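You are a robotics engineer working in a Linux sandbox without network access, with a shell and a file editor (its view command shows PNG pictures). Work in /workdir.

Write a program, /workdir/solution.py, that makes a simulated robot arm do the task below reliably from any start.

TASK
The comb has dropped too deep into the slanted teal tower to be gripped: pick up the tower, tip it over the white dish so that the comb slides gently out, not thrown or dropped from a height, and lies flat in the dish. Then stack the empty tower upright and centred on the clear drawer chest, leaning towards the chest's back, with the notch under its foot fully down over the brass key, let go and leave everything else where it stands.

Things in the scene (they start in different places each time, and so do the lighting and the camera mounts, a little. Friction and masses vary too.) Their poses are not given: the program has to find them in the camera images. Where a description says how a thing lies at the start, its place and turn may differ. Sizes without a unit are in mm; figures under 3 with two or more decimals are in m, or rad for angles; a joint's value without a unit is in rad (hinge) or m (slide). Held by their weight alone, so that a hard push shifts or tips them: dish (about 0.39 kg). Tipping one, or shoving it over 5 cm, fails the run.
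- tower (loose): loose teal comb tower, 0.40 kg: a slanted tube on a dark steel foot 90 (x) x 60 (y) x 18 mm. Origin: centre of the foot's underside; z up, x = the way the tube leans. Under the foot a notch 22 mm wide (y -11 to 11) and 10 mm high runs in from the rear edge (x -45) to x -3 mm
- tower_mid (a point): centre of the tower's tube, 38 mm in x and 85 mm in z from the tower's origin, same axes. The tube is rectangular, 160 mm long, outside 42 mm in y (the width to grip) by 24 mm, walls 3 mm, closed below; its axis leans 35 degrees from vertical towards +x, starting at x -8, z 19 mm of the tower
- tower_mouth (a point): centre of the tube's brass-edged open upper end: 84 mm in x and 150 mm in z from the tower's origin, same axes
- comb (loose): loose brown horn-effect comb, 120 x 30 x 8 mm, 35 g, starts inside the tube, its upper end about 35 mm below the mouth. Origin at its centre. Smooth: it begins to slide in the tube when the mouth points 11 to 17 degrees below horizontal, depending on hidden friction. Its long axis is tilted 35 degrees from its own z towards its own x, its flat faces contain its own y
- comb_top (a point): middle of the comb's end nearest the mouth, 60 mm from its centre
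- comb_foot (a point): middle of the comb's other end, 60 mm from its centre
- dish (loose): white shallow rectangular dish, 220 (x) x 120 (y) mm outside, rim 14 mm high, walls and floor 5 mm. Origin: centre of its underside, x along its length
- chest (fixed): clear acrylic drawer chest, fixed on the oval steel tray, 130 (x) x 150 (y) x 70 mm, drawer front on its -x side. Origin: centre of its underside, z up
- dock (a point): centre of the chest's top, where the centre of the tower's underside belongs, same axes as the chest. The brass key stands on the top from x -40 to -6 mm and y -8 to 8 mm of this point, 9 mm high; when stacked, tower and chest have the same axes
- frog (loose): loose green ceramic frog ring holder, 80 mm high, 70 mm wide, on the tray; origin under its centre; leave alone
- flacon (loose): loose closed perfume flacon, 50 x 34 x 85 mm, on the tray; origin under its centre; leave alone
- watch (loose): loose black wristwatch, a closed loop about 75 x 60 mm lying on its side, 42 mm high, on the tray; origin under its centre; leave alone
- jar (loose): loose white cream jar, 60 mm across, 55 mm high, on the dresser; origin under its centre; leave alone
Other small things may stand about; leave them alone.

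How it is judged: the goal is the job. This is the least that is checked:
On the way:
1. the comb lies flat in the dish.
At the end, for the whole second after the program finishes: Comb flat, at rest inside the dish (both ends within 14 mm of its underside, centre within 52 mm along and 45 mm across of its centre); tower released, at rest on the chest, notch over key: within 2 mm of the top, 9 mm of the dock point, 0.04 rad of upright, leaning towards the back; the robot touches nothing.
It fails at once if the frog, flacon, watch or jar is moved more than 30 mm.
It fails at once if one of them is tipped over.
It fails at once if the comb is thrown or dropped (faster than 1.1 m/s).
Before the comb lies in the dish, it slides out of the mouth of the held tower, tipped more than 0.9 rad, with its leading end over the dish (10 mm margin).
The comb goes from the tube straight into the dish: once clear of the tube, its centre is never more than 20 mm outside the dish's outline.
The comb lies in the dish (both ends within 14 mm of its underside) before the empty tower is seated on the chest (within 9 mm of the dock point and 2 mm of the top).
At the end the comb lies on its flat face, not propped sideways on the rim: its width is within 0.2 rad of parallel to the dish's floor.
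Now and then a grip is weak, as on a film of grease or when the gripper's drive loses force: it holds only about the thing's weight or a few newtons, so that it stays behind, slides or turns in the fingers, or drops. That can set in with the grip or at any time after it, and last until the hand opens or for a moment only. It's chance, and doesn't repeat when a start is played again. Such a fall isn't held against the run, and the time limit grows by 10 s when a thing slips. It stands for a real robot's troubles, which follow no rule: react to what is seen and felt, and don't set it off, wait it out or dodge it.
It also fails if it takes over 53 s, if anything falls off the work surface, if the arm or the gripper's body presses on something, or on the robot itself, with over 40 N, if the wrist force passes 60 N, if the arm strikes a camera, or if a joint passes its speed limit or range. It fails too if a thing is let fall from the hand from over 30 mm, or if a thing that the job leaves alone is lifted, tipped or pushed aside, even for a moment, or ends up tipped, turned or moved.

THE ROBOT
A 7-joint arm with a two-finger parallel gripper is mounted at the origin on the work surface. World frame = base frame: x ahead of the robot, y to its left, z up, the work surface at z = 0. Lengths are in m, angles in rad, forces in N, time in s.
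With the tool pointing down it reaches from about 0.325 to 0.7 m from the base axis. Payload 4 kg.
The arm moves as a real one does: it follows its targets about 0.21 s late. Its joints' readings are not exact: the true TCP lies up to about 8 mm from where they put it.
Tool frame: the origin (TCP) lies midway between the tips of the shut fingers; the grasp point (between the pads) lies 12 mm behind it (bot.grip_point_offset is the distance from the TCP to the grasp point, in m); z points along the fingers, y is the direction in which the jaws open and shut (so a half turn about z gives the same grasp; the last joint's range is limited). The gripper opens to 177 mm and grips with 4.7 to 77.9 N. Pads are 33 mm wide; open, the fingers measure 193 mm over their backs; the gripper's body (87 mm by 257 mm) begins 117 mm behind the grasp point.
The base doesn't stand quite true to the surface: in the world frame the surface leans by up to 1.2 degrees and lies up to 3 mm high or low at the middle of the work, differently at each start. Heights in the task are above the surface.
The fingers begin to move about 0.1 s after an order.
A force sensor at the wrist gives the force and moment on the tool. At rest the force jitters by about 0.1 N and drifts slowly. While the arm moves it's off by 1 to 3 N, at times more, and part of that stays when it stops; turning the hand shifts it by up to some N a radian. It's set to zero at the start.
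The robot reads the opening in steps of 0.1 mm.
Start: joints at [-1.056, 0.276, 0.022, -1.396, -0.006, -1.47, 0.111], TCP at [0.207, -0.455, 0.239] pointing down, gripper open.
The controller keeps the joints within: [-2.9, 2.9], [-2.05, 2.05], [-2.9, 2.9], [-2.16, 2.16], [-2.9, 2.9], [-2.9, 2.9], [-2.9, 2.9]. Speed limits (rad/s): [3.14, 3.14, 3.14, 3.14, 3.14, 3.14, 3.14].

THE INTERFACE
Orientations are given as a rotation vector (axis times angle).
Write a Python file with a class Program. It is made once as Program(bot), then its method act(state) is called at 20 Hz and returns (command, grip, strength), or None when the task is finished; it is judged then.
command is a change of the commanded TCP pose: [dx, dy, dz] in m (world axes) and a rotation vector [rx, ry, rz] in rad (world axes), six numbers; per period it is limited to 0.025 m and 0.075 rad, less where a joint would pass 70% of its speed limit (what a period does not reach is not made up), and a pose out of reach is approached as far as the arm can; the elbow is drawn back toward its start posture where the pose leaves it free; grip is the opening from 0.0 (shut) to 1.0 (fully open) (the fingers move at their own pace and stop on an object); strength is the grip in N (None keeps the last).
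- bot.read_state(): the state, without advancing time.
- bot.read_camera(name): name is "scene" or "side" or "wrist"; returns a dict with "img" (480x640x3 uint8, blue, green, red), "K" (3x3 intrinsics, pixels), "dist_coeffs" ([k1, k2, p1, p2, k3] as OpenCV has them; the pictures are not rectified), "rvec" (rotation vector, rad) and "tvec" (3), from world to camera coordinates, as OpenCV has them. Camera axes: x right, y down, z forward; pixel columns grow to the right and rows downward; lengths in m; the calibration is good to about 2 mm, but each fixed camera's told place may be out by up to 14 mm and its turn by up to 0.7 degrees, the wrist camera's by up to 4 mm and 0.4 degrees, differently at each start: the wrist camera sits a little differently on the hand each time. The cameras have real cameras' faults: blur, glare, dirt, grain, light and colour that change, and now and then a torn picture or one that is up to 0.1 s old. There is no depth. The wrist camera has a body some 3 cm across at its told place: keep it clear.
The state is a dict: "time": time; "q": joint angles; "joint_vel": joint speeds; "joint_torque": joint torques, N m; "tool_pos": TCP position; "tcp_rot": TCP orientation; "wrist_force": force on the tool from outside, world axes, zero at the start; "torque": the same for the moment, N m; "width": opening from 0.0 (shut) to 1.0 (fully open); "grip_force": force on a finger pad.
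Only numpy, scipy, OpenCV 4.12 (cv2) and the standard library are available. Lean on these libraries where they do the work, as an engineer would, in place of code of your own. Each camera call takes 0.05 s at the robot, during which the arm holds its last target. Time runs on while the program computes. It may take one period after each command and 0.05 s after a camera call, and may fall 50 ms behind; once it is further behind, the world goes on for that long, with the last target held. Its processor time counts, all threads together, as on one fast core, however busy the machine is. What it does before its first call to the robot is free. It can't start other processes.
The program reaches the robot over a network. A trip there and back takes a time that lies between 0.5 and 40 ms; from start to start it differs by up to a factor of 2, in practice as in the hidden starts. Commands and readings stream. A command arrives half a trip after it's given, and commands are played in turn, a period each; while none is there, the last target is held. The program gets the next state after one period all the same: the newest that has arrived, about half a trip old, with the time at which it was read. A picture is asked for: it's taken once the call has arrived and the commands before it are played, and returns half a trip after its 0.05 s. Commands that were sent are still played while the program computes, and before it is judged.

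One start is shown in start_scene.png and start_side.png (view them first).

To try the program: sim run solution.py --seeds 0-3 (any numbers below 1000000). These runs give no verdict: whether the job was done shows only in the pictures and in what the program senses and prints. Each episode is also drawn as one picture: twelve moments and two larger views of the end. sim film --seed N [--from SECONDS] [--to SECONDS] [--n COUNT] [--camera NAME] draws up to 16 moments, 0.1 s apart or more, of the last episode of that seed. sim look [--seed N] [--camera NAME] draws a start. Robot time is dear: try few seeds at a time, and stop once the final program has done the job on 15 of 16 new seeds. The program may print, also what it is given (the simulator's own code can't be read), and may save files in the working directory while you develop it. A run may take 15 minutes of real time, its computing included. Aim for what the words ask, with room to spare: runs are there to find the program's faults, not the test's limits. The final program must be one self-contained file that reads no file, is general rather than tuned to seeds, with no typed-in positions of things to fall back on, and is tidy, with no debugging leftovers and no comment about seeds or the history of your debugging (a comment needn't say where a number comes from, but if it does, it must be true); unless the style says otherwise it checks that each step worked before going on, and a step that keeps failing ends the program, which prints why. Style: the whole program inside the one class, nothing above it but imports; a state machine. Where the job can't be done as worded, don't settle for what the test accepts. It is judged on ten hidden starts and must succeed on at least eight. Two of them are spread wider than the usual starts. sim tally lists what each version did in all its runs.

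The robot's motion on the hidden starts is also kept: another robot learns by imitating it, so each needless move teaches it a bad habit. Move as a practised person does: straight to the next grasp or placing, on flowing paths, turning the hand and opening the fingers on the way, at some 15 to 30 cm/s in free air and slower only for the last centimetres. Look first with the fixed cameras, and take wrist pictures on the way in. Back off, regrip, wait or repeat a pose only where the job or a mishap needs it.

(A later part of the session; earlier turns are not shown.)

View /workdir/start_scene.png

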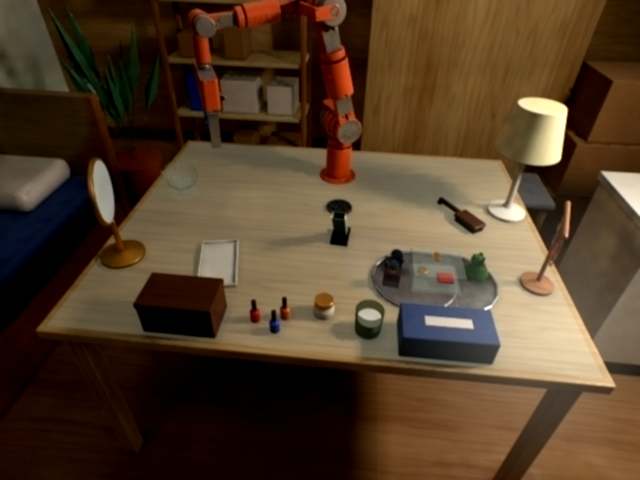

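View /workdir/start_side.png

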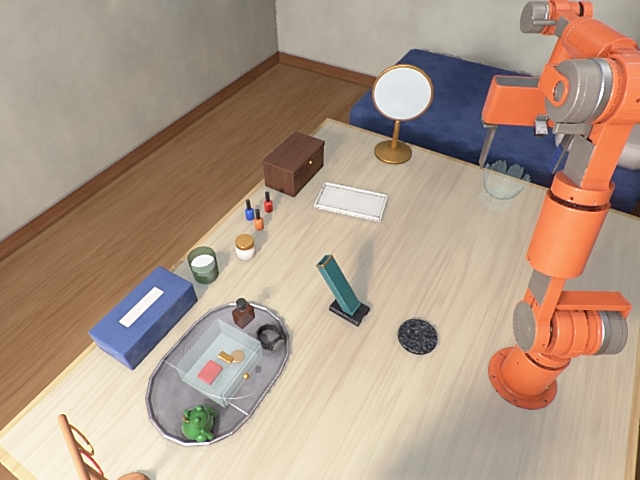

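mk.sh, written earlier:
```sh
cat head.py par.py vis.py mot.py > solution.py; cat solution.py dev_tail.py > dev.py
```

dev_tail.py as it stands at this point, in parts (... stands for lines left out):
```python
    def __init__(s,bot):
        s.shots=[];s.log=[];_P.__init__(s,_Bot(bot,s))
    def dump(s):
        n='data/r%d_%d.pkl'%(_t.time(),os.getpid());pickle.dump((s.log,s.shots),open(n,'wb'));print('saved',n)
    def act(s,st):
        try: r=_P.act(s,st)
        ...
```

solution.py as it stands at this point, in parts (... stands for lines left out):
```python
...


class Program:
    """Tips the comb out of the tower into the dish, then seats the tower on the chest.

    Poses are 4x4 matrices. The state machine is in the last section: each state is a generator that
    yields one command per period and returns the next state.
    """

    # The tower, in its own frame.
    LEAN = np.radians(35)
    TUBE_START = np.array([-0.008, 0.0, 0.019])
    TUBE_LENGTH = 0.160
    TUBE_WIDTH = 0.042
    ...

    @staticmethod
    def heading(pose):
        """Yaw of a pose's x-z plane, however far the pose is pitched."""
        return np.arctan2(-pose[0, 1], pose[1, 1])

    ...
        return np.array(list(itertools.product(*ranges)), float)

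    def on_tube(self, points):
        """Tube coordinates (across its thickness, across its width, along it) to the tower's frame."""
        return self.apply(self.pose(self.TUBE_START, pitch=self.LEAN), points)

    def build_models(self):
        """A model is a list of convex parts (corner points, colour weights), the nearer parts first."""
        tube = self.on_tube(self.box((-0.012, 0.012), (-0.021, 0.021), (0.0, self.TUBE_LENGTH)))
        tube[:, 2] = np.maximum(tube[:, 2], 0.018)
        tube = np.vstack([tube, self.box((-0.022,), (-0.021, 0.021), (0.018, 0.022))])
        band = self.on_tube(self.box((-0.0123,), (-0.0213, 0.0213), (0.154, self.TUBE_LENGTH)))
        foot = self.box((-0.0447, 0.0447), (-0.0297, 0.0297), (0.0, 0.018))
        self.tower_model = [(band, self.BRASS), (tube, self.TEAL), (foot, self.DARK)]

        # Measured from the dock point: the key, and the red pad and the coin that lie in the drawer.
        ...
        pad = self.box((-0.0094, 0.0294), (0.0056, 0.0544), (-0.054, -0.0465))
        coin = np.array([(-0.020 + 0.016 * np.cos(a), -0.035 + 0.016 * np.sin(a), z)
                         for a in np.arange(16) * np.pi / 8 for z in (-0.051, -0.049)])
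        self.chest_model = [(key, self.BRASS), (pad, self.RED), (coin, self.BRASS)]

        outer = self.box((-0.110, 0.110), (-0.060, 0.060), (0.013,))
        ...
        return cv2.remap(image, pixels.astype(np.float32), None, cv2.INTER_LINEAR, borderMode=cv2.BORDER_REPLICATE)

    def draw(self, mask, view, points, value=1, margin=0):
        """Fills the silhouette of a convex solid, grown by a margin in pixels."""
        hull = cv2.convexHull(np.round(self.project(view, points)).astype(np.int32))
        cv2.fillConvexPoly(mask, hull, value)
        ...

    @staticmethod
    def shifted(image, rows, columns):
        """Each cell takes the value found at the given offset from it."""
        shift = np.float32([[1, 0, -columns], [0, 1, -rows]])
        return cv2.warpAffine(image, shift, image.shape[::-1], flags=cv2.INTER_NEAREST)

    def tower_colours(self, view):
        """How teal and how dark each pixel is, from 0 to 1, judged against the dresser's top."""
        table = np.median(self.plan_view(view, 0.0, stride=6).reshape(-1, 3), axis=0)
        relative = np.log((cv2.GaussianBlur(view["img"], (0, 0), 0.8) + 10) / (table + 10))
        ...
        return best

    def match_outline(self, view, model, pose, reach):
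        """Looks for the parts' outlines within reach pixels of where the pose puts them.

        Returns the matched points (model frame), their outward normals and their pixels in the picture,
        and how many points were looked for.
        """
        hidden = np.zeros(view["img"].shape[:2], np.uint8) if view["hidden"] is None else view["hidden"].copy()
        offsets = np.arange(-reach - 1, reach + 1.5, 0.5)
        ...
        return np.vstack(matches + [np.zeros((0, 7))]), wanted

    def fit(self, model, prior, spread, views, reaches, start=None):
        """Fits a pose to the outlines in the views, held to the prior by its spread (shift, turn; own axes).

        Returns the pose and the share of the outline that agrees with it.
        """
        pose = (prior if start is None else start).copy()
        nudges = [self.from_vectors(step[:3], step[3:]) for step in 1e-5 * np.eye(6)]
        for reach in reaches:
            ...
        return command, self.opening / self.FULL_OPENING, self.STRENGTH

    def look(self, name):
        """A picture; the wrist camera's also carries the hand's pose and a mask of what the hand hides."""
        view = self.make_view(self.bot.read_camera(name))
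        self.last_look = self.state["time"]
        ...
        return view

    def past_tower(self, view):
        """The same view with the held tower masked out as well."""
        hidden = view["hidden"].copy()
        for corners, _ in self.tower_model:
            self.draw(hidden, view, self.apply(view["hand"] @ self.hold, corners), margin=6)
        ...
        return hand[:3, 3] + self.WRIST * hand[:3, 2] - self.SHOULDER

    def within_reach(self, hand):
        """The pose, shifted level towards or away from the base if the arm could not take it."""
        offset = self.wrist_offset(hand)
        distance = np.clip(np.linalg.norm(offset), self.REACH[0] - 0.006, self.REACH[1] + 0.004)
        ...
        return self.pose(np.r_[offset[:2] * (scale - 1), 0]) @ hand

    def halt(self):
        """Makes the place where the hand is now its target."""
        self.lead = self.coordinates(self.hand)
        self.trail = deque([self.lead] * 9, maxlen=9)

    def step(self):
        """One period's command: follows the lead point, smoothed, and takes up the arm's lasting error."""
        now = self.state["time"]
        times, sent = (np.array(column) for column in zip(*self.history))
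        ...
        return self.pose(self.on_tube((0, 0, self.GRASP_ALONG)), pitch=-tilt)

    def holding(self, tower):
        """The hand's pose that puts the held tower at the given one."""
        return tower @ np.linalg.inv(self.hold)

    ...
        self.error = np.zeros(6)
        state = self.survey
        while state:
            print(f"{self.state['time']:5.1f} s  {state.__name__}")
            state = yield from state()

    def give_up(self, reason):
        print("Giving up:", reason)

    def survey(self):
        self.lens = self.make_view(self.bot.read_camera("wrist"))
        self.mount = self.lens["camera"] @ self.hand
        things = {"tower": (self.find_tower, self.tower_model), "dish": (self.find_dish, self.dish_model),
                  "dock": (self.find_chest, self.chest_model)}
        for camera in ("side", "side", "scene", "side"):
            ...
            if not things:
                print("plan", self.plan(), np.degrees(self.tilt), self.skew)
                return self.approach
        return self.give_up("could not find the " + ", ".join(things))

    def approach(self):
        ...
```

```bash
cd /workdir; cat > solution.py <<'E'
import itertools
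from collections import deque

import cv2
import numpy as np
from scipy.spatial.transform import Rotation


class Program:
    """Tips the comb out of the tower into the dish, then seats the tower on the chest.

    The states run survey, approach, grip, carry, pour, bring, seat, release. A slip or a bump leads to
    set_down, regrip or search, and from there back to approach. Each state is a generator that yields one
    command per period and returns the next state.

    Poses are 4x4 matrices. The hand's frame has its origin at the grasp point, x towards the wrist camera
    and z up the fingers.
    """

    class Mishap(Exception):
        """The tower slipped or was lost, or the hand bumped into something."""

    # The arm and the gripper.
    PERIOD = 0.05
    LAG = 0.26                      # from giving a command to reading its effect
    SHOULDER = np.array([0.0, 0.0, 0.234])
    WRIST = 0.377                   # from the grasp point to the wrist joint
    REACH = (0.408, 0.808)          # usable distance of the wrist joint from the shoulder
    REACH_SLACK = 0.004
    FULL_OPENING = 0.177
    OPENING = 0.076
    STRENGTH = 65.0
    FAST, TURN = 0.28, 0.9          # m/s and rad/s in free air

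    # The tower, in its own frame.
    LEAN = np.radians(35)
    TUBE_START = np.array([-0.008, 0.0, 0.019])
    TUBE_LENGTH = 0.160
    TUBE_WIDTH = 0.042

    # The job.
    POUR_PITCH = np.radians(77)     # the mouth then points 22 degrees down
    POUR_HEIGHT = 0.033             # of the mouth's centre above the dresser
    DRAW_BACK = 0.070               # frees the comb's tail if it is still in the mouth
    SEAT_TRIES = ((0.0015, 0.0), (0.004, 0.004), (0.004, -0.004), (0.004, 0.008), (0.004, -0.008))
    MAX_GRIPS = 6
    MAX_POURS = 3

    # Blue, green, red weights that make a part brighter than its surroundings.
    TEAL, BRASS, RED = (0, 1, -1), (-1, 0.8, 0.2), (0, -1, 1)
    DARK, BRIGHT, WHITE = (-0.3, -0.3, -0.4), (0.6, 0.3, 0.1), (1, 0, -1)

    # The area searched for things (x from, x to, y from, y to) and the cell size of its plan views.
    AREA = (0.18, 0.85, -0.62, 0.62)
    CELL = 0.004

    def __init__(self, bot):
        cv2.setNumThreads(1)
        self.bot = bot
        self.build_models()
        self.tool_to_hand = self.pose((0, 0, -bot.grip_point_offset), roll=np.pi)
        self.opening = self.FULL_OPENING
        self.tower = self.dish = self.dock = None
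        self.hold = None            # the tower in the hand's frame, while it is held
        self.tracker = None         # what to do with the wrist pictures taken on the way
        self.guarding = False       # whether slips and bumps interrupt the current state
        self.side_error = None      # what the wrist camera corrects in the side camera's positions
        self.grips = self.pours = 0
        self.restaged = False
        self.comb_seen = np.zeros(self.dish_floor.shape[:2], bool)
        self.last_look = -np.inf
        self.machine = self.run()

    def act(self, state):
        self.state = state
        self.hand = self.from_vectors(state["tool_pos"], state["tcp_rot"]) @ self.tool_to_hand
        self.gap = state["width"] * self.FULL_OPENING
        command = next(self.machine, None)
        if command is None:
            return None
        return command, self.opening / self.FULL_OPENING, self.STRENGTH

    def run(self):
        self.halt()
        self.history = deque([(self.state["time"], self.lead)], maxlen=12)
        self.error = np.zeros(6)
        state = self.survey
        while state:
            print(f"{self.state['time']:5.1f} s  {state.__name__}")
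            self.tracker = None
            self.guarding = state not in (self.set_down, self.regrip, self.search)
            try:
                state = yield from state()
            except self.Mishap as mishap:
                print("Mishap:", mishap)
                self.halt()
                state = self.set_down if self.hold is not None and self.gripping() else self.search

    @staticmethod
    def give_up(reason):
        print("Giving up:", reason)

    # ---------------------------------------------------------------- states

    def survey(self):
        """Finds the tower, the dish, the chest and the free part of the dresser with the fixed cameras."""
        self.lens = self.make_view(self.bot.read_camera("wrist"))
        self.mount = self.lens["camera"] @ self.hand
        missing = {"tower": (self.find_tower, self.tower_model), "dish": (self.find_dish, self.dish_outline),
                   "dock": (self.find_dock, self.chest_model)}
        for camera in ("side", "side", "side", "scene"):
            view = self.look(camera)
            for name, (find, model) in list(missing.items()):
                guess = find(view)
                if guess is not None:
                    pose, agreement = self.fit(model, guess, (0.02, 0.02, 1e-3, 1e-3, 1e-3, 0.2), [view], (5, 3, 2))
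                    if agreement > 0.55:
                        setattr(self, name, pose)
                        del missing[name]
            if not missing:
                self.map_free_space(self.look("scene"))
                return self.approach
            yield from self.pause(0.1)
        return self.give_up("could not find the " + " or the ".join(missing))

    def approach(self):
        """Brings the open fingers round the tube, correcting the tower's pose from the wrist on the way."""
        if self.grips >= self.MAX_GRIPS:
            return self.give_up("the tower has been gripped too often without finishing")
        self.plan()
        rough, sightings = self.tower, []
        tilt_spread = 0.015 if self.grips == 0 else 0.1

        def track(view):
            pose, agreement = self.fit(self.tower_model, rough, (0.02, 0.02, 0.01, 0.015, tilt_spread, 0.1),
                                       [view], (45, 20, 8, 4, 3), start=self.tower)
            if agreement > 0.55:
                self.tower = pose
                sightings.append(pose)

        def wanted():
            offset = self.hand[:3, 3] - above(0)()[:3, 3]
            return np.hypot(*offset[:2]) < 0.09 and offset[2] > 0.04

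        def above(height):
            return lambda: self.pose((0, 0, height)) @ self.tower @ self.grasp_for(self.tilt)

        self.opening = self.OPENING
        hand = np.linalg.inv(self.tower) @ self.hand
        if np.linalg.norm(hand[:3, 3]) > 0.17 or abs(hand[1, 3]) > 0.01 or hand[1, 1] < 0.995:
            self.tracker = (wanted, track)
            yield from self.move(above(0.13))
            yield from self.move(above(0.03), 0.15)
            if not sightings:
                self.grips += 1
                raise self.Mishap("the wrist camera does not see the tower where it was expected")
        yield from self.move(above(0.0), 0.09)
        yield from self.arrive(above(0.0), 0.005)
        if self.side_error is None:
            self.side_error = self.pose((self.tower - rough)[:3, 3])
            self.dish, self.dock = self.side_error @ self.dish, self.side_error @ self.dock
            self.table = self.tower[2, 3]
        return self.grip

    def grip(self):
        """Closes on the tube, measures how the tower sits in the hand and lifts it."""
        self.grips += 1
        self.opening = 0.0
        for _ in range(20):
            yield from self.tick()
            if self.gripping() and self.firm():
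                break
        else:
            print("The fingers did not close firmly on the tube.")
            return self.regrip
        expected = np.linalg.inv(self.hand) @ self.tower
        hold, agreement = self.fit_hold(self.look("wrist"), expected, (20, 8, 3))
        self.take_hold(hold if agreement > 0.4 else expected)

        # A tower that lay tipped is raised at the mouth as it is lifted, so that the comb stays inside.
        pitch = self.coordinates(self.hand @ self.hold)[4]
        lifted = self.pose((0, 0, 0.035)) @ self.hand @ self.pose(pitch=-pitch / 2)
        yield from self.move(lambda: lifted, 0.15)
        if self.comb_in_dish():
            return self.bring if self.reachable(self.docking()) else self.set_down
        return self.carry if self.restaged or self.reachable(self.pouring(self.skew)) else self.restage

    def restage(self):
        """Stands the tower further out, where it can be gripped at the tilt that a distant dish calls for."""
        self.restaged = True
        spot = self.free_spot(self.hand @ self.hold, self.grasp_for(np.radians(32)))
        yield from self.stand_at(spot, self.FAST)
        return self.regrip

    def carry(self):
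        """Takes the tower to the dish, tipping it on the way to just short of where the comb slides."""
        rough, views = self.dish, deque(maxlen=4)

        def track(view):
            view = self.past_tower(view)
            self.note_comb(view)
            if self.match_outline(view, self.rim_model, self.dish, 2)[1] > 25:
                views.append(view)
                pose, agreement = self.fit(self.rim_model, rough, (0.008, 0.008, 0.004, 0.008, 0.008, 0.02),
                                           views, (26, 12, 5), start=self.dish)
                if agreement > 0.4:
                    self.dish = pose

        self.tracker = (lambda: True, track)
        yield from self.move(lambda: self.holding(self.tipped(self.skew, 0.50, lift=0.030)))
        if self.comb_in_dish():
            return self.bring
        yield from self.move(lambda: self.holding(self.tipped(self.skew, 0.85, lift=0.014)))
        yield from self.move(lambda: self.holding(self.tipped(self.skew, 1.08, lift=0.005)), turn=0.6)
        return self.pour

    def pour(self):
        """Tips slowly, the mouth just above the dish's floor, then draws the tube back off the comb."""
        pitch = self.POUR_PITCH + np.radians(4) * self.pours
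        self.pours += 1
        yield from self.move(lambda: self.holding(self.tipped(self.skew, 1.2, lift=0.002)), turn=0.25)
        yield from self.move(lambda: self.holding(self.tipped(self.skew, pitch)), turn=0.2)
        yield from self.pause(0.4)
        yield from self.move(lambda: self.holding(self.tipped(self.skew, pitch, self.DRAW_BACK, 0.008)), 0.11)
        self.tracker = (lambda: True, lambda view: self.note_comb(self.past_tower(view)))
        yield from self.move(lambda: self.holding(self.tipped(self.skew, 0.85, 0.04, 0.07)))
        return self.bring if self.reachable(self.docking()) else self.set_down

    def bring(self):
        """Takes the tower over the chest, seeing the comb in the dish and then the key on the way."""
        rough, views = self.dock, deque(maxlen=4)
        side = self.dish_side()

        def track(view):
            view = self.past_tower(view)
            self.note_comb(view)
            if self.match_outline(view, self.chest_model, self.dock, 2)[1] > 70:
                pose, agreement = self.fit(self.chest_model, rough, (0.01, 0.01, 0.005, 0.012, 0.012, 0.04),
                                           [*views, view], (24, 10, 4, 3), start=self.dock)
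                if agreement > 0.5:
                    self.dock = pose
                    views.append(view)

        self.tracker = (lambda: True, track)
        yield from self.move(lambda: self.holding(self.beside_dock(0.19 * side)))
        if not self.comb_in_dish():
            self.note_comb(self.look("scene"))
        if not self.comb_in_dish():
            return self.carry if self.pours < self.MAX_POURS else self.give_up("the comb is not seen in the dish")
        yield from self.move(lambda: self.holding(self.beside_dock(0.10 * side)), 0.17)
        yield from self.move(lambda: self.holding(self.dock @ self.pose((self.SEAT_TRIES[0][0], 0, 0.04))), 0.17)
        return self.seat

    def seat(self):
        """Lowers the notch over the key. A touch that comes too high is on the key: it then tries beside."""
        untried, touches = deque(self.SEAT_TRIES), {}
        offset = untried.popleft()

        def at(height):
            return lambda: self.holding(self.dock @ self.pose((*offset, height)))

        while True:
            yield from self.move(at(0.022), 0.08)
            yield from self.move(at(0.016), 0.03)
            yield from self.arrive(at(0.016), 0.0015, axes=2)
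            yield from self.lower(at(-0.012), 0.02)
            height = touches[offset] = (np.linalg.inv(self.dock) @ self.hand @ self.hold)[2, 3]
            if height < max(0.0045, max(touches.values()) - 0.005):
                return self.release
            yield from self.move(at(height + 0.008), 0.05)
            lowest = min(touches, key=touches.get)
            if touches[lowest] < height - 0.005:
                offset = lowest
            elif untried:
                offset = untried.popleft()
            else:
                return self.give_up("the notch does not go down over the key")

    def release(self):
        """Lets go, rises clear of the tower and checks that it stands seated."""
        yield from self.let_go()
        clear = self.pose((0, 0, 0.11)) @ self.hand
        yield from self.move(lambda: clear, 0.2)
        yield from self.arrive(lambda: clear, 0.01)
        if not self.sight_tower(self.look("wrist"), self.tower):
            return self.search
        if not self.seated():
            print("The tower does not stand seated.")
            return self.approach
        print("Done: the comb lies in the dish and the tower stands on the chest.")
        return None

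    def set_down(self):
        """Stands the tower on the nearest free spot, or on the chest if it is there, to grip it anew."""
        self.locate_in_hand(self.look("wrist"))
        tower = self.hand @ self.hold
        from_dock = self.apply(np.linalg.inv(self.dock), tower[:3, 3])
        if self.comb_in_dish() and np.hypot(*from_dock[:2]) < 0.11:
            yield from self.stand_at(self.dock @ self.pose((self.SEAT_TRIES[0][0], 0, 0)), 0.15)
        elif tower[2, 3] > self.table + 0.005 or tower[2, 2] < 0.98:
            yield from self.stand_at(self.free_spot(tower, np.linalg.inv(self.hold)), 0.2)
        return self.regrip

    def regrip(self):
        """Opens the fingers where they are and looks how the tower stands between them."""
        yield from self.let_go()
        if not self.sight_tower(self.look("wrist"), self.tower):
            return self.search
        self.hold = np.linalg.inv(self.hand) @ self.tower if self.seated() else None
        return self.approach if self.hold is None else self.release

    def search(self):
        """Rises, and looks for the tower standing or lying on its mouth, on the dresser or on the chest."""
        yield from self.let_go(wait=0.1)
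        position = self.hand[:3, 3]
        lookout = self.pose((*position[:2], max(position[2] + 0.08, 0.24)), self.heading(self.hand), -0.2)
        yield from self.move(lambda: self.pose((0, 0, 0.06)) @ self.pose(position, *self.lead[3:]), 0.2)
        yield from self.move(lambda: lookout)
        yield from self.pause(0.5)
        rests = [self.resting(0.0, 0.0), self.resting(np.radians(71.5), 0.0), self.resting(0.0, self.dock[2, 3])]
        for camera in ("wrist", "side", "scene"):
            view = self.look(camera)
            found = [self.fit(self.tower_model, guess, self.stray_spread(camera), [view], self.stray_reaches(camera))
                     for guess in (self.find_tower(view, rest) for rest in rests) if guess is not None]
            tower, agreement = max(found, key=lambda pair: pair[1], default=(None, 0))
            if agreement > 0.6:
                self.tower = self.side_error @ tower if camera == "side" and self.side_error is not None else tower
                return self.approach
            yield from self.tick()
        return self.give_up("the tower is not found in a position in which it can be gripped")

    # ---------------------------------------------------------------- parts of states

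    def stand_at(self, spot, speed):
        """Turns the held tower upright over a spot and lowers it until it is felt to stand."""
        def at(height):
            return lambda: self.holding(self.pose((0, 0, height)) @ spot)

        self.guarding = False
        tower = self.hand @ self.hold
        if np.hypot(*(tower - spot)[:2, 3]) > 0.02 or tower[2, 2] < 0.95:
            raised = self.hand.copy()
            raised[2, 3] = max(self.hand[2, 3], at(0.025)()[2, 3])
            yield from self.move(lambda: raised, speed)
        yield from self.move(at(0.025), speed)
        yield from self.arrive(at(0.025), 0.01)
        if self.gripping():
            self.locate_in_hand(self.look("wrist"))
            yield from self.move(at(0.018), 0.1)
            yield from self.arrive(at(0.018), 0.005)
            yield from self.lower(at(-0.012), 0.03)

    def lower(self, target, speed):
        """Moves down until the wrist feels the tower's weight taken over, or the target is reached."""
        rest = self.state["wrist_force"][2]
        recent = deque(maxlen=2)

        def touching():
            recent.append(self.state["wrist_force"][2] - rest)
            return min(recent) > 3.0 or recent[-1] > 6.0

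        self.last_look = np.inf
        try:
            if not (yield from self.move(target, speed, until=touching)):
                yield from self.arrive(target, 0.002, until=touching)
        finally:
            self.last_look = self.state["time"]
        self.halt()

    def let_go(self, wait=0.3):
        if self.hold is not None:
            self.tower = self.hand @ self.hold
        self.hold = None
        self.opening = self.OPENING
        yield from self.pause(wait)

    # ---------------------------------------------------------------- checks

    def gripping(self):
        return abs(self.gap - self.TUBE_WIDTH) < 0.005

    def firm(self):
        return self.state["grip_force"] > 0.5 * self.STRENGTH

    def comb_in_dish(self):
        """Whether half of the comb's face, at least, has been seen on the dish's floor."""
        return self.comb_seen.sum() * self.CELL ** 2 > 0.5 * 0.120 * 0.030

    def seated(self):
        x, y, z, yaw, pitch, roll = self.coordinates(np.linalg.inv(self.dock) @ self.tower)
        return self.comb_in_dish() and np.hypot(x, y) < 0.010 and z < 0.007 and max(abs(pitch), abs(roll)) < 0.06 \
            and abs(yaw) < 0.15

    def sense(self):
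        """Watches for bumps and slips, and hands the wrist pictures to the current state's tracker."""
        watching_hold = self.guarding and self.hold is not None
        if self.guarding and np.linalg.norm(self.state["wrist_force"]) > 30:
            raise self.Mishap("the hand bumped into something")
        if watching_hold and not (self.gripping() and self.firm()):
            raise self.Mishap("the grip gave way")
        wanted, track = self.tracker or (lambda: False, None)
        if self.state["time"] - self.last_look < 0.33 or not (watching_hold or wanted()):
            return
        view = self.look("wrist")
        if watching_hold:
            self.check_hold(view)
        if track:
            track(view)

    def take_hold(self, hold):
        self.hold = hold
        self.holds = deque([self.coordinates(hold)], maxlen=9)
        self.doubts = 0

    def fit_hold(self, view, hold, reaches):
        """The tower in the hand's frame. The pads leave it free only to slide and to turn between them."""
        tower, agreement = self.fit(self.tower_model, view["hand"] @ hold, (0.02, 0.003, 0.02, 0.006, 0.2, 0.006),
                                    [view], reaches)
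        return np.linalg.inv(view["hand"]) @ tower, agreement

    def check_hold(self, view):
        hold, agreement = self.fit_hold(view, self.hold, (14, 5, 3))
        ends = self.on_tube([(0, 0, 0), (0, 0, self.TUBE_LENGTH)])
        moved = np.linalg.norm(self.apply(hold, ends) - self.apply(self.hold, ends), axis=1).max()
        if agreement > 0.45 and moved < 0.005:
            self.doubts = 0
            self.holds.append(self.coordinates(hold))
            median = np.median(self.holds, axis=0)
            self.hold = self.pose(median[:3], *median[3:])
            return
        self.doubts += 1
        if self.doubts > 1:
            raise self.Mishap("the tower slipped in the fingers")
        self.last_look = -np.inf

    def locate_in_hand(self, view):
        """Measures the hold anew, wherever the tower has turned or slid to."""
        starts = [self.pose(pitch=pitch) @ self.hold @ self.pose(-slide * self.on_tube_axis())
                  for pitch in (0, -0.3, -0.6, -0.9, 0.3) for slide in (0, 0.025, 0.05)]
        found = []
        for start in starts:
            found.append(self.fit_hold(view, start, (50, 25, 10, 4)))
            if found[-1][1] > 0.8:
                break
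        hold, agreement = max(found, key=lambda pair: pair[1])
        if agreement > 0.45:
            self.take_hold(hold)

    def sight_tower(self, view, expected):
        """Updates the pose of the released tower from a wrist picture; returns whether it was seen."""
        level = self.pose(expected[:3, 3], self.heading(expected))
        found = [self.fit(self.tower_model, start, self.stray_spread("wrist"), [view], self.stray_reaches("wrist"))
                 for start in (expected, level)]
        tower, agreement = max(found, key=lambda pair: pair[1])
        if agreement > 0.55:
            self.tower = tower
        return agreement > 0.55

    @staticmethod
    def stray_spread(camera):
        return (0.02, 0.02, 0.01, 0.05, 0.1, 0.2) if camera == "wrist" else (0.02, 0.02, 0.003, 0.01, 0.03, 0.2)

    @staticmethod
    def stray_reaches(camera):
        return (40, 20, 8, 4, 3) if camera == "wrist" else (6, 3, 2)

    def note_comb(self, view):
        """Marks the cells of the dish's floor on which the picture shows the comb's brown."""
        pixels = self.project(view, self.apply(self.dish, self.dish_floor))
        seen = self.unhidden(view["hidden"], pixels.reshape(-1, 2)).reshape(pixels.shape[:2])
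        if self.pours and seen.mean() > 0.35:
            blue, _, red = cv2.split(self.sample(view["img"], pixels) + 10)
            warmth = np.log(red / blue)
            brown = seen & (warmth > np.percentile(warmth[seen], 25) + 0.2)
            self.comb_seen |= cv2.morphologyEx(brown.astype(np.uint8), cv2.MORPH_OPEN, np.ones((3, 3))) > 0

    # ---------------------------------------------------------------- planning

    def grasp_for(self, tilt):
        """The hand in the tower's frame: near the centre of mass, the brass band in the camera's view."""
        return self.pose(self.on_tube((0, 0, 0.050 + 0.03 * max(tilt - 0.3, 0))), pitch=-tilt)

    def holding(self, tower):
        """The hand's pose that puts the held tower at the given one."""
        return tower @ np.linalg.inv(self.hold)

    def resting(self, pitch, level):
        """The tower at a pitch, with its foot on a level."""
        turned = self.pose(pitch=pitch)
        return self.pose((0, 0, level - self.apply(turned, self.foot)[:, 2].min())) @ turned

    def tipped(self, skew, pitch, back=0.0, lift=0.0):
        """The tower over the dish's near end: turned by skew from its length, as low as the foot allows."""
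        tower = self.resting(pitch, 0.012)
        mouth = self.apply(tower, self.on_tube((0, 0, self.TUBE_LENGTH)))
        shift = (-0.045 - back - mouth[0], 0, max(self.POUR_HEIGHT - mouth[2], 0) + lift)
        return self.dish @ self.pose((-0.012, 0, 0), skew) @ self.pose(shift) @ tower

    def dish_side(self):
        return np.sign((self.dish - self.dock)[:3, 3] @ self.dock[:3, 1])

    def beside_dock(self, offset):
        """The tower where the wrist camera sees the key past it, clear above the things on the tray."""
        return self.dock @ self.pose((-0.030, offset, 0.050))

    def pouring(self, skew):
        return [self.tipped(skew, self.POUR_PITCH)]

    def docking(self):
        return [self.dock]

    def reach_margin(self, wrists):
        """How far wrist positions lie inside the arm's reach."""
        distance = np.linalg.norm(wrists - self.SHOULDER, axis=-1)
        return np.minimum(distance - self.REACH[0], self.REACH[1] - distance)

    def wrist_of(self, hand):
        return hand[:3, 3] + self.WRIST * hand[:3, 2]

    def reachable(self, towers):
        wrists = np.array([self.wrist_of(self.holding(tower)) for tower in towers])
        return self.reach_margin(wrists).min() > -2 * self.REACH_SLACK

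    def plan(self):
        """Chooses the grasp's tilt and the direction of pouring that get furthest with one grip.

        Among those it prefers room in the arm's reach, free space for the foot and pouring along the dish.
        """
        tilts = np.radians(np.arange(-6, 36, 2))
        wrists = [self.wrist_of(self.grasp_for(tilt)) for tilt in tilts]
        best = -np.inf
        for skew in np.linspace(-0.48, 0.48, 13):
            stages = [self.tower] + ([] if self.comb_in_dish() else self.pouring(skew)) + self.docking()
            margins = np.minimum.accumulate([self.reach_margin(self.apply(tower, wrists)) for tower in stages])
            reached = (margins > -self.REACH_SLACK).sum(0)
            margin = margins[np.maximum(reached - 1, 0), np.arange(len(tilts))]
            feet = np.array([self.tipped(skew, self.POUR_PITCH, back)[:3, 3] for back in (0, self.DRAW_BACK)])
            crowding = max(0.06 - self.free_space(feet).min(), 0)
            merit = reached + np.minimum(margin, 0.035) - 0.06 * skew ** 2 - 0.5 * crowding - 0.01 * (tilts - 0.4) ** 2
            if merit.max() > best:
                best, self.tilt, self.skew = merit.max(), tilts[merit.argmax()], skew

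    def map_free_space(self, view):
        """Maps the distance from the dish, from the tray and from dark things other than the tower."""
        dark = self.tower_colours(view)[1]
        for corners, _ in self.tower_model:
            self.draw(dark, view, self.apply(self.tower, corners), value=0, margin=12)
        taken = cv2.morphologyEx((self.plan_view(dict(view, img=dark), 0.01) > 0.9).astype(np.uint8),
                                 cv2.MORPH_OPEN, np.ones((3, 3))) > 0
        cells = self.plan_cells(0.0)
        on_dish = np.abs(self.apply(np.linalg.inv(self.dish), cells)[..., :2] / (0.11, 0.06)).max(2) < 1
        on_tray = np.linalg.norm(self.apply(np.linalg.inv(self.dock), cells)[..., :2] / (0.15, 0.2), axis=2) < 1
        free = ~(taken | on_dish | on_tray)
        self.clearance = cv2.distanceTransform(free.astype(np.uint8), cv2.DIST_L2, 3) * self.CELL

    def free_space(self, points):
        cells = (points[:, :2] - (self.AREA[0], self.AREA[2])) / self.CELL
        return self.sample(self.clearance, cells[None, :, ::-1])[0]

    def free_spot(self, tower, grasp):
        """The nearest place where the tower can stand free, within reach of the given grasp."""
        upright = self.pose(yaw=self.heading(tower))
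        spots = self.plan_cells(self.table, stride=2).reshape(-1, 3)
        margin = self.reach_margin(spots + self.wrist_of(upright @ grasp))
        cost = np.linalg.norm(spots - tower[:3, 3] * (1, 1, 0), axis=1)
        cost += 10 * np.maximum(0.07 - self.free_space(spots), 0) + 10 * np.maximum(0.005 - margin, 0)
        return self.pose(spots[cost.argmin()]) @ upright

    # ---------------------------------------------------------------- motion

    def halt(self):
        """Makes the place where the hand is now its target."""
        self.lead = self.coordinates(self.hand)
        self.trail = deque([self.lead] * 9, maxlen=9)

    def within_reach(self, hand):
        """The pose, shifted level towards or away from the base if the arm could not take it."""
        offset = self.wrist_of(hand) - self.SHOULDER
        slack = 2 * self.REACH_SLACK
        distance = np.clip(np.linalg.norm(offset), self.REACH[0] - slack, self.REACH[1] + slack)
        scale = np.sqrt(max(distance ** 2 - offset[2] ** 2, 0.01)) / np.linalg.norm(offset[:2])
        return self.pose(np.r_[offset[:2] * (scale - 1), 0]) @ hand

    def command(self):
        """One period's command: follows the lead point, smoothed, and takes up the arm's lasting error."""
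        now = self.state["time"]
        times, sent = (np.array(column) for column in zip(*self.history))
        due = np.array([np.interp(now - self.LAG, times, column) for column in sent.T])
        error = self.coordinates(self.hand) - due - self.error
        travel = np.ptp(sent, axis=0)
        doubt = 0.1 * np.repeat([np.linalg.norm(travel[:3]) + self.WRIST * np.linalg.norm(travel[3:]),
                                 np.linalg.norm(travel[3:])], 3)
        self.error += 0.1 * (error - np.clip(error, -doubt, doubt))

        self.trail.append(self.lead)
        aim = np.average(self.trail, axis=0, weights=(1, 2, 3, 4, 4, 4, 3, 2, 1))
        change = self.coordinates(self.within_reach(self.pose(aim[:3], *aim[3:]))) - self.error - sent[-1]
        change /= max(1.0, np.linalg.norm(change[:3]) / 0.018, np.abs(change[3:]).sum() / 0.074)
        self.history.append((now, sent[-1] + change))
        old, new = (self.pose(c[:3], *c[3:]) @ np.linalg.inv(self.tool_to_hand) for c in (sent[-1], sent[-1] + change))
        return np.r_[new[:3, 3] - old[:3, 3], cv2.Rodrigues(new[:3, :3] @ old[:3, :3].T)[0][:, 0]]

    def tick(self):
        yield self.command()
        self.sense()

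    def pause(self, seconds):
        for _ in range(round(seconds / self.PERIOD)):
            yield from self.tick()

    def move(self, target, speed=FAST, turn=TURN, until=None):
        """Leads the hand to target(), asked anew each period. Returns True if until() cut the move short.

        It does not wait for the arm, so moves that follow each other blend.
        """
        while True:
            way = self.coordinates(target()) - self.lead
            periods = max(np.linalg.norm(way[:3]) / speed, np.linalg.norm(way[3:]) / turn) / self.PERIOD
            self.lead = self.lead + way / max(np.ceil(periods), 1)
            yield from self.tick()
            if until and until():
                return True
            if periods <= 1:
                return False

    def arrive(self, target, tolerance, axes=3, until=None):
        """Holds the target until the hand is there along the first so many axes, for 1.5 s at most."""
        for _ in range(30):
            if np.linalg.norm((self.hand - target())[:axes, 3]) < tolerance:
                break
            if (yield from self.move(target, until=until)):
                break

    # ---------------------------------------------------------------- geometry

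    @staticmethod
    def pose(position=(0, 0, 0), yaw=0.0, pitch=0.0, roll=0.0):
        matrix = np.eye(4)
        matrix[:3, :3] = Rotation.from_euler("ZYX", [yaw, pitch, roll]).as_matrix()
        matrix[:3, 3] = position
        return matrix

    @staticmethod
    def coordinates(pose):
        """x, y, z, yaw, pitch and roll."""
        return np.r_[pose[:3, 3], Rotation.from_matrix(pose[:3, :3]).as_euler("ZYX")]

    @staticmethod
    def from_vectors(position, rotvec):
        matrix = np.eye(4)
        matrix[:3, :3] = cv2.Rodrigues(np.asarray(rotvec, float))[0]
        matrix[:3, 3] = np.ravel(position)
        return matrix

    @staticmethod
    def apply(pose, points):
        return np.asarray(points) @ pose[:3, :3].T + pose[:3, 3]

    @staticmethod
    def heading(pose):
        """Yaw of a pose's x-z plane, however far the pose is pitched."""
        return np.arctan2(-pose[0, 1], pose[1, 1])

    @staticmethod
    def box(*ranges):
        return np.array(list(itertools.product(*ranges)), float)

    def on_tube(self, points):
        """Tube coordinates (across its thickness, across its width, along it) to the tower's frame."""
        return self.apply(self.pose(self.TUBE_START, pitch=self.LEAN), points)

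    def on_tube_axis(self):
        return np.array([np.sin(self.LEAN), 0, np.cos(self.LEAN)])

    def build_models(self):
        """A model is a list of convex parts (corner points, colour weights), the nearer parts first."""
        band = self.on_tube(self.box((-0.0123,), (-0.0213, 0.0213), (0.154, self.TUBE_LENGTH)))
        tube = self.on_tube(self.box((-0.012, 0.012), (-0.021, 0.021), (0.0, self.TUBE_LENGTH)))
        tube[:, 2] = np.maximum(tube[:, 2], 0.018)
        tube = np.vstack([tube, self.box((-0.022,), (-0.021, 0.021), (0.018, 0.022))])
        self.foot = self.box((-0.045, 0.045), (-0.030, 0.030), (0.0, 0.018))
        self.tower_model = [(band, self.BRASS), (tube, self.TEAL), (self.foot, self.DARK)]

        # The acrylic hardly shows, so the chest is known by the key and by the pad and the coin in its drawer.
        key = self.box((-0.0393, -0.0067), (-0.0073, 0.0073), (0.0, 0.0083))
        pad = self.box((-0.0094, 0.0294), (0.0056, 0.0544), (-0.054, -0.0465))
        coin = np.array([(-0.020 + 0.016 * np.cos(a), -0.035 + 0.016 * np.sin(a), z)
                         for a in np.arange(16) * np.pi / 8 for z in (-0.051, -0.049)])
        self.chest_model = [(key, self.BRASS), (pad, self.RED), (coin, self.BRASS)]

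        # From afar the dish is a white patch; from close by its rim is a bright line between two shaded ones.
        self.dish_outline = [(self.box((-0.110, 0.110), (-0.060, 0.060), (0.0, 0.0135)), self.WHITE)]
        self.rim_model = [(self.box((-0.105, 0.105), (-0.055, 0.055), (0.0135,)), self.DARK),
                          (self.box((-0.110, 0.110), (-0.060, 0.060), (0.0135,)), self.BRIGHT)]
        along, across = np.arange(-24, 25) * self.CELL, np.arange(-12, 13) * self.CELL
        self.dish_floor = self.box(along, across, (0.011,)).reshape(len(along), len(across), 3)

    # ---------------------------------------------------------------- pictures

    def make_view(self, shot):
        return {"img": shot["img"].astype(np.float32), "K": np.asarray(shot["K"], float),
                "dist": np.asarray(shot["dist_coeffs"], float),
                "camera": self.from_vectors(shot["tvec"], shot["rvec"]),
                "hidden": np.zeros(shot["img"].shape[:2], np.uint8)}

    def look(self, name):
        """A picture; the wrist camera's also carries the hand's pose and a mask of what the hand hides."""
        view = self.make_view(self.bot.read_camera(name))
        if name == "wrist":
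            self.last_look = self.state["time"]
            view["hand"] = np.linalg.inv(view["camera"]) @ self.mount
            view["hidden"][448:] = 1
            inner = self.gap / 2 - 0.001
            finger = np.vstack([self.box((-0.018, 0.018), (inner, inner + 0.006), (-0.014,)),
                                self.box((-0.018, 0.018), (inner, inner + 0.012), (0.115,))])
            for side in (-1, 1):
                self.draw(view["hidden"], view, self.apply(view["hand"], finger * (1, side, 1)), margin=10)
        return view

    def past_tower(self, view):
        """The same view with the held tower masked out as well."""
        hidden = view["hidden"].copy()
        for corners, _ in self.tower_model:
            self.draw(hidden, view, self.apply(view["hand"] @ self.hold, corners), margin=6)
        return dict(view, hidden=hidden)

    def project(self, view, points):
        """Pixels of world points; the lenses' tangential distortion is too small to matter."""
        local = self.apply(view["camera"], points)
        xy = local[..., :2] / np.maximum(local[..., 2:], 0.01)
        r2 = np.minimum((xy ** 2).sum(-1, keepdims=True), 1.0)
        k1, k2, _, _, k3 = view["dist"]
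        return xy * (1 + r2 * (k1 + r2 * (k2 + r2 * k3))) * np.diag(view["K"])[:2] + view["K"][:2, 2]

    @staticmethod
    def sample(image, pixels, border=cv2.BORDER_REPLICATE):
        return cv2.remap(image, pixels.astype(np.float32), None, cv2.INTER_LINEAR, borderMode=border)

    @staticmethod
    def unhidden(hidden, pixels):
        """Which of the pixels lie in the picture and outside the mask."""
        seen = (pixels > 3).all(1) & (pixels < np.array(hidden.shape[::-1]) - 4).all(1)
        seen[seen] = hidden[tuple(pixels[seen, ::-1].astype(int).T)] == 0
        return seen

    def draw(self, mask, view, points, value=1, margin=1):
        """Fills the silhouette of a convex solid, grown by a margin in pixels."""
        hull = cv2.convexHull(np.round(self.project(view, points)).astype(np.int32))
        cv2.fillConvexPoly(mask, hull, value)
        cv2.polylines(mask, [hull], True, value, 2 * margin)

    def plan_cells(self, height, stride=1):
        """World points of a plan view's cells, rows along x and columns along y."""
        x0, x1, y0, y1 = self.AREA
        x, y = np.meshgrid(np.arange(x0, x1, stride * self.CELL), np.arange(y0, y1, stride * self.CELL), indexing="ij")
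        return np.dstack([x, y, np.full_like(x, height)])

    def plan_view(self, view, height, border=cv2.BORDER_REPLICATE):
        """The picture redrawn from above for a level plane."""
        return self.sample(view["img"], self.project(view, self.plan_cells(height)), border)

    def cell_position(self, row, column, height):
        return np.array([self.AREA[0] + row * self.CELL, self.AREA[2] + column * self.CELL, height])

    @staticmethod
    def shifted(image, rows, columns):
        """Each cell takes the value found at the given offset from it."""
        shift = np.float32([[1, 0, -columns], [0, 1, -rows]])
        return cv2.warpAffine(image, shift, image.shape[::-1], flags=cv2.INTER_NEAREST)

    # ---------------------------------------------------------------- finding things

    def tower_colours(self, view):
        """How teal and how dark each pixel is, from 0 to 1, judged against the dresser's top."""
        pixels = self.project(view, self.plan_cells(0.0, stride=3))
        seen = self.unhidden(view["hidden"], pixels.reshape(-1, 2))
        table = np.median(self.sample(view["img"], pixels).reshape(-1, 3)[seen], axis=0)
        blue, green, red = cv2.split(np.log((cv2.GaussianBlur(view["img"], (0, 0), 0.8) + 10) / (table + 10)))
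        teal = np.minimum(green, blue) - red - 2 * np.maximum(np.abs(blue - green - 0.12) - 0.2, 0)
        return np.clip((teal - 0.12) / 0.15, 0, 1), np.clip((-0.5 - red) / 0.3, 0, 1)

    def find_tower(self, view, rest=np.eye(4)):
        """Shifts and turns the tower's resting pose until tube and foot cover the teal and the dark pixels."""
        middle = self.apply(rest, self.on_tube((0, 0, 0.085)))
        teal, dark = self.tower_colours(view)
        plan = self.plan_view(dict(view, img=teal * dark), middle[2], cv2.BORDER_CONSTANT)
        _, _, stats, centres = cv2.connectedComponentsWithStats((plan > 0.3).astype(np.uint8))
        tube = self.on_tube(self.box((-0.010, 0.010), (-0.018, 0.018), np.linspace(0.015, 0.15, 9)))
        foot = self.box(np.linspace(-0.04, 0.04, 5), (-0.026, 0.026), (0.012,))
        parts = [(tube, teal + 0.5 * dark - 0.6), (foot, dark - 0.5)]
        nudges = self.box(np.linspace(-0.024, 0.024, 9), np.linspace(-0.024, 0.024, 9), (0,))[:, None]
        centred = self.pose(-middle * (1, 1, 0)) @ rest
        best_score, best = 0.0, None
        for column, row in centres[1 + np.argsort(-stats[1:, cv2.CC_STAT_AREA])[:2]]:
            for yaw in np.radians(np.arange(-180, 180, 8)):
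                tower = self.pose(self.cell_position(row, column, 0.0), yaw) @ centred
                score = 0
                for points, evidence in parts:
                    pixels = self.project(view, self.apply(tower, points) + nudges).astype(np.float32)
                    area = cv2.contourArea(cv2.convexHull(pixels[0]))
                    score += self.sample(evidence, pixels, cv2.BORDER_CONSTANT).mean(1) * area
                if score.max() > best_score:
                    best_score, best = score.max(), self.pose(nudges[score.argmax(), 0]) @ tower
        return best

    def find_dish(self, view):
        """The dish-sized rectangle with an edge on all four sides and a pale, even inside; x points outwards."""
        pale = np.log(self.plan_view(view, 0.012)[..., 0] + 20)
        pale -= np.median(pale)
        half_x, half_y = 0.108 / self.CELL, 0.058 / self.CELL
        inside = (int(1.5 * half_y), int(1.7 * half_x))
        rows, columns = pale.shape
        size = int(np.hypot(rows, columns))
        best_score, best = 0.0, None
        for degrees in range(-90, 90, 5):
            turn = cv2.getRotationMatrix2D((columns / 2, rows / 2), -degrees, 1.0)
            turn[:, 2] += (size - columns) / 2, (size - rows) / 2
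            image = cv2.warpAffine(pale, turn, (size, size), borderValue=-2.0)
            ends = cv2.blur(np.minimum(np.abs(cv2.Sobel(image, -1, 0, 1)), 0.6), (int(1.8 * half_y), 3))
            sides = cv2.blur(np.minimum(np.abs(cv2.Sobel(image, -1, 1, 0)), 0.6), (3, int(1.8 * half_x)))
            score = np.minimum.reduce([self.shifted(ends, half_x, 0), self.shifted(ends, -half_x, 0),
                                       self.shifted(sides, 0, half_y), self.shifted(sides, 0, -half_y)])
            score += 0.5 * np.minimum(cv2.blur(image, inside), 0.1) - cv2.blur(np.maximum(ends, sides), inside)
            _, peak, _, spot = cv2.minMaxLoc(score)
            if peak > best_score:
                column, row = cv2.invertAffineTransform(turn) @ (*spot, 1)
                best_score, best = peak, self.pose(self.cell_position(row, column, 0.0), np.radians(degrees))
        return best

    def find_dock(self, view):
        """The dock's pose at which the pad, the coin, the key and the knob all stand out from the tray."""
        height = 0.075
        marks = [((0.010, 0.030, -0.047), self.RED, 0.030), ((-0.020, -0.035, -0.049), self.BRASS, 0.020),
                 ((-0.023, 0.0, 0.007), self.BRASS, 0.014), ((-0.074, 0.0, -0.034), self.BRASS, 0.009)]
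        maps = []
        for place, colour, size in marks:
            plan = self.plan_view(view, height + place[2])
            tint = plan @ np.float32(colour) / (plan.mean(2) + 30)
            spot = cv2.GaussianBlur(tint, (0, 0), 0.3 * size / self.CELL)
            around = (cv2.medianBlur(np.clip(128 + 200 * tint, 0, 255).astype(np.uint8), 21) - np.float32(128)) / 200
            maps.append(np.sqrt(np.clip(spot - around, 0, 0.5)))
        best_score, best = 1.0, None
        for yaw in np.radians(np.arange(-180, 180, 6)):
            offsets = self.apply(self.pose(yaw=yaw), [mark[0] for mark in marks]) / self.CELL
            found = [self.shifted(strength, *offset[:2]) for strength, offset in zip(maps, offsets)]
            _, peak, _, (column, row) = cv2.minMaxLoc(cv2.blur(sum(found) + np.minimum.reduce(found[:3]), (3, 3)))
            if peak > best_score:
                best_score, best = peak, self.pose(self.cell_position(row, column, height), yaw)
        return best

    def match_outline(self, view, model, pose, reach):
        """Looks for the parts' outlines within reach pixels of where the pose puts them.

        Returns one row per match (model point, outward normal in the picture, pixel found) and the number of
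        points looked for.
        """
        hidden = view["hidden"].copy()
        offsets = np.arange(-reach - 1, reach + 1.5, 0.5)
        matches, wanted = [np.zeros((0, 7))], 0
        for corners, colour in model:
            pixels = self.project(view, self.apply(pose, corners))
            start = cv2.convexHull(pixels.astype(np.float32), returnPoints=False)[:, 0]
            end = np.roll(start, -1)
            along = pixels[end] - pixels[start]
            lengths = np.linalg.norm(along, axis=1)
            round_trip = np.cumsum(lengths)
            steps = np.arange(1.0, round_trip[-1], max(2.0, round_trip[-1] / 120))
            edge = np.searchsorted(round_trip, steps)
            share = 1 - (round_trip[edge] - steps) / lengths[edge]
            points = corners[start[edge]] + share[:, None] * (corners[end[edge]] - corners[start[edge]])
            normals = along[edge, ::-1] * (1, -1) / lengths[edge, None]
            spots = self.project(view, self.apply(pose, points))
            seen = self.unhidden(hidden, spots)
            self.draw(hidden, view, self.apply(pose, corners), margin=2)
            if not seen.any():
                continue
            points, normals, spots = points[seen], normals[seen], spots[seen]
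            profile = self.sample(view["img"], spots[:, None] + offsets[:, None] * normals[:, None])
            fall = (profile[:, :-4] - profile[:, 4:]) @ np.float32(colour)
            peak = (fall * (1 - 0.3 * (offsets[2:-2] / reach) ** 2)).argmax(1)[:, None]
            top = np.take_along_axis(fall, peak, 1)
            weight = np.maximum(fall - 0.6 * top, 0) * (np.abs(np.arange(fall.shape[1]) - peak) < 6)
            shift = weight @ offsets[2:-2] / (weight.sum(1) + 1e-9)
            clear = top[:, 0] > max(4.0, 0.25 * np.percentile(top, 80))
            matches.append(np.c_[points, normals, spots + shift[:, None] * normals][clear])
            wanted += len(points)
        return np.vstack(matches), wanted

    def fit(self, model, prior, spread, views, reaches, start=None):
        """Fits a pose to the outlines in the views, held to the prior by its spread (shift, turn; own axes).

        Each reach is one round of matching and one robust Gauss-Newton step. Returns the pose and the share
        of the outline that agrees with it.
        """
        pose = prior if start is None else start
        nudges = [self.from_vectors(step[:3], step[3:]) for step in 1e-5 * np.eye(6)]
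        stiffness = 1 / np.square(spread)

        def misses(trial):
            return np.concatenate([((self.project(view, self.apply(trial, m[:, :3])) - m[:, 5:]) * m[:, 3:5]).sum(1)
                                   for view, (m, _) in zip(views, found)])

        for reach in reaches:
            found = [self.match_outline(view, model, pose, reach) for view in views]
            miss = misses(pose)
            slope = np.stack([(misses(pose @ nudge) - miss) / 1e-5 for nudge in nudges], 1)
            away = np.linalg.inv(prior) @ pose
            away = np.r_[away[:3, 3], cv2.Rodrigues(away[:3, :3])[0][:, 0]]
            step = np.zeros(6)
            for scale in np.geomspace(reach, max(0.7, reach / 8), 6):
                weight = 0.3 / (1 + ((miss + slope @ step) / scale) ** 2) / max(scale, 1.0) ** 2
                step = -np.linalg.solve(slope.T * weight @ slope + np.diag(stiffness),
                                        slope.T * weight @ miss + stiffness * away)
            pose = pose @ self.from_vectors(step[:3], step[3:])
        agreeing = np.count_nonzero(np.abs(miss + slope @ step) < 1.5)
        return pose, agreeing / max(sum(wanted for _, wanted in found), 40)
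E
cat > dev_tail.py <<'E'


import pickle, os, time as _t
np.set_printoptions(suppress=True,linewidth=150,precision=4)
_P=Program
INJECT=None
class _Bot:
    def __init__(s,b,o): s.b=b;s.o=o;s.grip_point_offset=b.grip_point_offset
    def read_state(s): return s.b.read_state()
    def read_camera(s,n):
        r=s.b.read_camera(n);o=s.o
        o.shots.append(dict(name=n,shot=r,state=o.state,**{k:getattr(o,k,None) for k in('hold','tower','dish','dock','mount')}));return r
class Program(_P):
    def __init__(s,bot):
        s.shots=[];s.log=[];s.fits=[];_P.__init__(s,_Bot(bot,s))
    def fit(s,model,*a,**k):
        r=_P.fit(s,model,*a,**k)
        n=[k for k in('tower_model','chest_model','rim_model','dish_outline') if getattr(s,k) is model][0]
        s.fits.append((s.state['time'],n,s.coordinates(r[0]),r[1]));return r
    def fit_hold(s,*a):
        r=_P.fit_hold(s,*a);s.fits[-1]=(s.state['time'],'hold',s.coordinates(np.linalg.inv(r[0])),r[1]);return r
    def plan(s):
        _P.plan(s);print('   plan tilt %.0f skew %.2f'%(np.degrees(s.tilt),s.skew),*[s.coordinates(x)[[0,1,3]].round(2) for x in(s.tower,s.dish,s.dock)])
    def lower(s,*a):
        yield from _P.lower(s,*a);print('   touch',s.coordinates(np.linalg.inv(s.dock)@s.hand@s.hold))
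    def dump(s):
        n='data/r%d_%d.pkl'%(_t.time(),os.getpid());pickle.dump((s.log,s.shots),open(n,'wb'));pickle.dump(s.fits,open(n.replace('/r','/f'),'wb'));print('saved',n)
        c=s.dish_floor[s.comb_seen]
        if len(c): print('   comb cells',len(c),'x',c[:,0].min().round(3),c[:,0].max().round(3),'y',c[:,1].min().round(3),c[:,1].max().round(3))
        print('   final',s.coordinates(np.linalg.inv(s.dock)@s.tower),'fits',{k:(sum(f[1]==k for f in s.fits),round(min([f[3] for f in s.fits if f[1]==k]+[1]),2)) for k in('tower_model','hold','rim_model','chest_model')})
    def act(s,st):
        try: r=_P.act(s,st)
        except Exception:
            s.dump();raise
        if INJECT and r: r=INJECT(s,st,r)
        s.log.append((st,r,s.lead.copy(),s.error.copy()))
        if r is None or (st['time']>50 and not hasattr(s,'dd')): s.dd=1;s.dump()
        return r
E
rm head.py par.py vis.py mot.py; echo 'cat solution.py dev_tail.py $1 > dev.py' > mk.sh; sh mk.sh; sim run dev.py --seeds 4,7,9,11
```

```text
seed 4: ran (19.42 s, 0.21 s of it while the program computed)
  peaks (forces smoothed over 0.04 s; joint_speed as a share of its limit): {'wrist_N': 5.35, 'joint_speed': 0.4}
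  printed:
      0.0 s  survey
      0.0 s  approach
       plan tilt 26 skew 0.48 [ 0.54 -0.06  0.22] [ 0.58 -0.34 -0.21] [ 0.61  0.36 -0.19]
      4.0 s  grip
      4.7 s  carry
      7.2 s  pour
     10.6 s  bring
     14.7 s  seat
       touch [ 0.0023  0.0001  0.0001  0.0011 -0.002   0.0006]
     16.8 s  release
    Done: the comb lies in the dish and the tower stands on the chest.
    saved data/r1799218417_13768.pkl
       comb cells 358 x -0.072 0.096 y -0.048 0.048
       final [ 0.0021  0.0005 -0.0011  0.0027  0.0132 -0.0008] fits {'tower_model': (7, np.float64(0.8)), 'hold': (32, np.float64(0.84)), 'rim_model': (4, np.float64(0.73)), 'chest_model': (5, np.float64(0.88))}
seed 7: ran (26.34 s, 0.12 s of it while the program computed)
  peaks (forces smoothed over 0.04 s; joint_speed as a share of its limit): {'wrist_N': 14.79, 'joint_speed': 0.64}
  printed:
      0.0 s  survey
      0.0 s  approach
       plan tilt 34 skew -0.48 [ 0.59  0.   -0.13] [0.63 0.32 0.23] [ 0.56 -0.28 -0.2 ]
      4.4 s  grip
      5.0 s  carry
      7.7 s  pour
     11.1 s  bring
    Mishap: the tower slipped in the fingers
     12.4 s  set_down
       touch [-0.1908  0.4878 -0.0701 -0.0165 -0.0015  0.0062]
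     14.9 s  regrip
     15.2 s  approach
       plan tilt 34 skew -0.24 [ 0.46  0.24 -0.21] [0.62 0.32 0.24] [ 0.55 -0.28 -0.2 ]
     15.3 s  grip
     16.0 s  carry
     16.7 s  bring
     20.2 s  seat
       touch [ 0.0024 -0.0009  0.0115 -0.0004 -0.004   0.0002]
       touch [ 0.0049  0.0034  0.0035 -0.0013 -0.0016 -0.0001]
     23.7 s  release
    Done: the comb lies in the dish and the tower stands on the chest.
    saved data/r1799218458_13769.pkl
       comb cells 243 x -0.032 0.08 y -0.048 0.02
       final [0.005  0.0037 0.0011 0.0005 0.0043 0.0113] fits {'tower_model': (9, np.float64(0.83)), 'hold': (43, np.float64(0.77)), 'rim_model': (8, np.float64(0.64)), 'chest_model': (3, np.float64(0.75))}
seed 9: ran (18.84 s, 0.11 s of it while the program computed)
  peaks (forces smoothed over 0.04 s; joint_speed as a share of its limit): {'wrist_N': 9.23, 'joint_speed': 0.22}
  printed:
      0.0 s  survey
      0.0 s  approach
       plan tilt 20 skew -0.24 [ 0.5   0.09 -0.2 ] [0.53 0.35 0.29] [ 0.53 -0.19 -0.04]
      4.5 s  grip
      5.1 s  carry
      7.5 s  pour
     10.9 s  bring
     14.2 s  seat
       touch [ 0.0023 -0.0012  0.0028 -0.0101 -0.0025  0.001 ]
     16.2 s  release
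    Done: the comb lies in the dish and the tower stands on the chest.
    saved data/r1799218410_13772.pkl
       comb cells 280 x -0.028 0.096 y -0.044 0.02
       final [ 0.0041 -0.0016  0.0004 -0.0025  0.0044  0.0071] fits {'tower_model': (7, np.float64(0.78)), 'hold': (29, np.float64(0.83)), 'rim_model': (5, np.float64(0.57)), 'chest_model': (3, np.float64(0.97))}
seed 11: ran (24.18 s, 0.09 s of it while the program computed)
  peaks (forces smoothed over 0.04 s; joint_speed as a share of its limit): {'wrist_N': 13.18, 'joint_speed': 0.48}
  printed:
      0.0 s  survey
      0.3 s  approach
       plan tilt 10 skew 0.00 [ 0.45 -0.02 -0.02] [ 0.66 -0.29 -0.25] [ 0.5   0.39 -0.14]
      4.2 s  grip
    Mishap: the grip gave way
      4.8 s  set_down
      4.8 s  regrip
      5.2 s  approach
       plan tilt 8 skew 0.00 [ 0.43 -0.02 -0.03] [ 0.64 -0.28 -0.25] [ 0.48  0.4  -0.14]
      5.5 s  grip
      6.1 s  restage
       touch [ 0.1409 -0.4024 -0.0729  0.1028 -0.0012 -0.0002]
      8.7 s  regrip
      9.0 s  approach
       plan tilt 34 skew 0.00 [ 0.57 -0.02 -0.04] [ 0.64 -0.28 -0.25] [ 0.48  0.4  -0.14]
     10.0 s  grip
     10.6 s  carry
     12.7 s  pour
     16.1 s  bring
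     19.5 s  seat
       touch [ 0.0026 -0.0004 -0.      0.0074 -0.0023 -0.0042]
     21.5 s  release
    Done: the comb lies in the dish and the tower stands on the chest.
    saved data/r1799218448_13773.pkl
       comb cells 399 x -0.096 0.096 y -0.048 0.048
       final [ 0.0012 -0.0001  0.      0.0084  0.0034 -0.0006] fits {'tower_model': (12, np.float64(0.35)), 'hold': (33, np.float64(0.87)), 'rim_model': (4, np.float64(0.74)), 'chest_model': (4, np.float64(0.89))}
seed 4 drawn, picture: /workdir/pics/film_20_4.png
seed 7 drawn, picture: /workdir/pics/film_20_7.png
seed 9 drawn, picture: /workdir/pics/film_20_9.png
seed 11 drawn, picture: /workdir/pics/film_20_11.png
4 run
```

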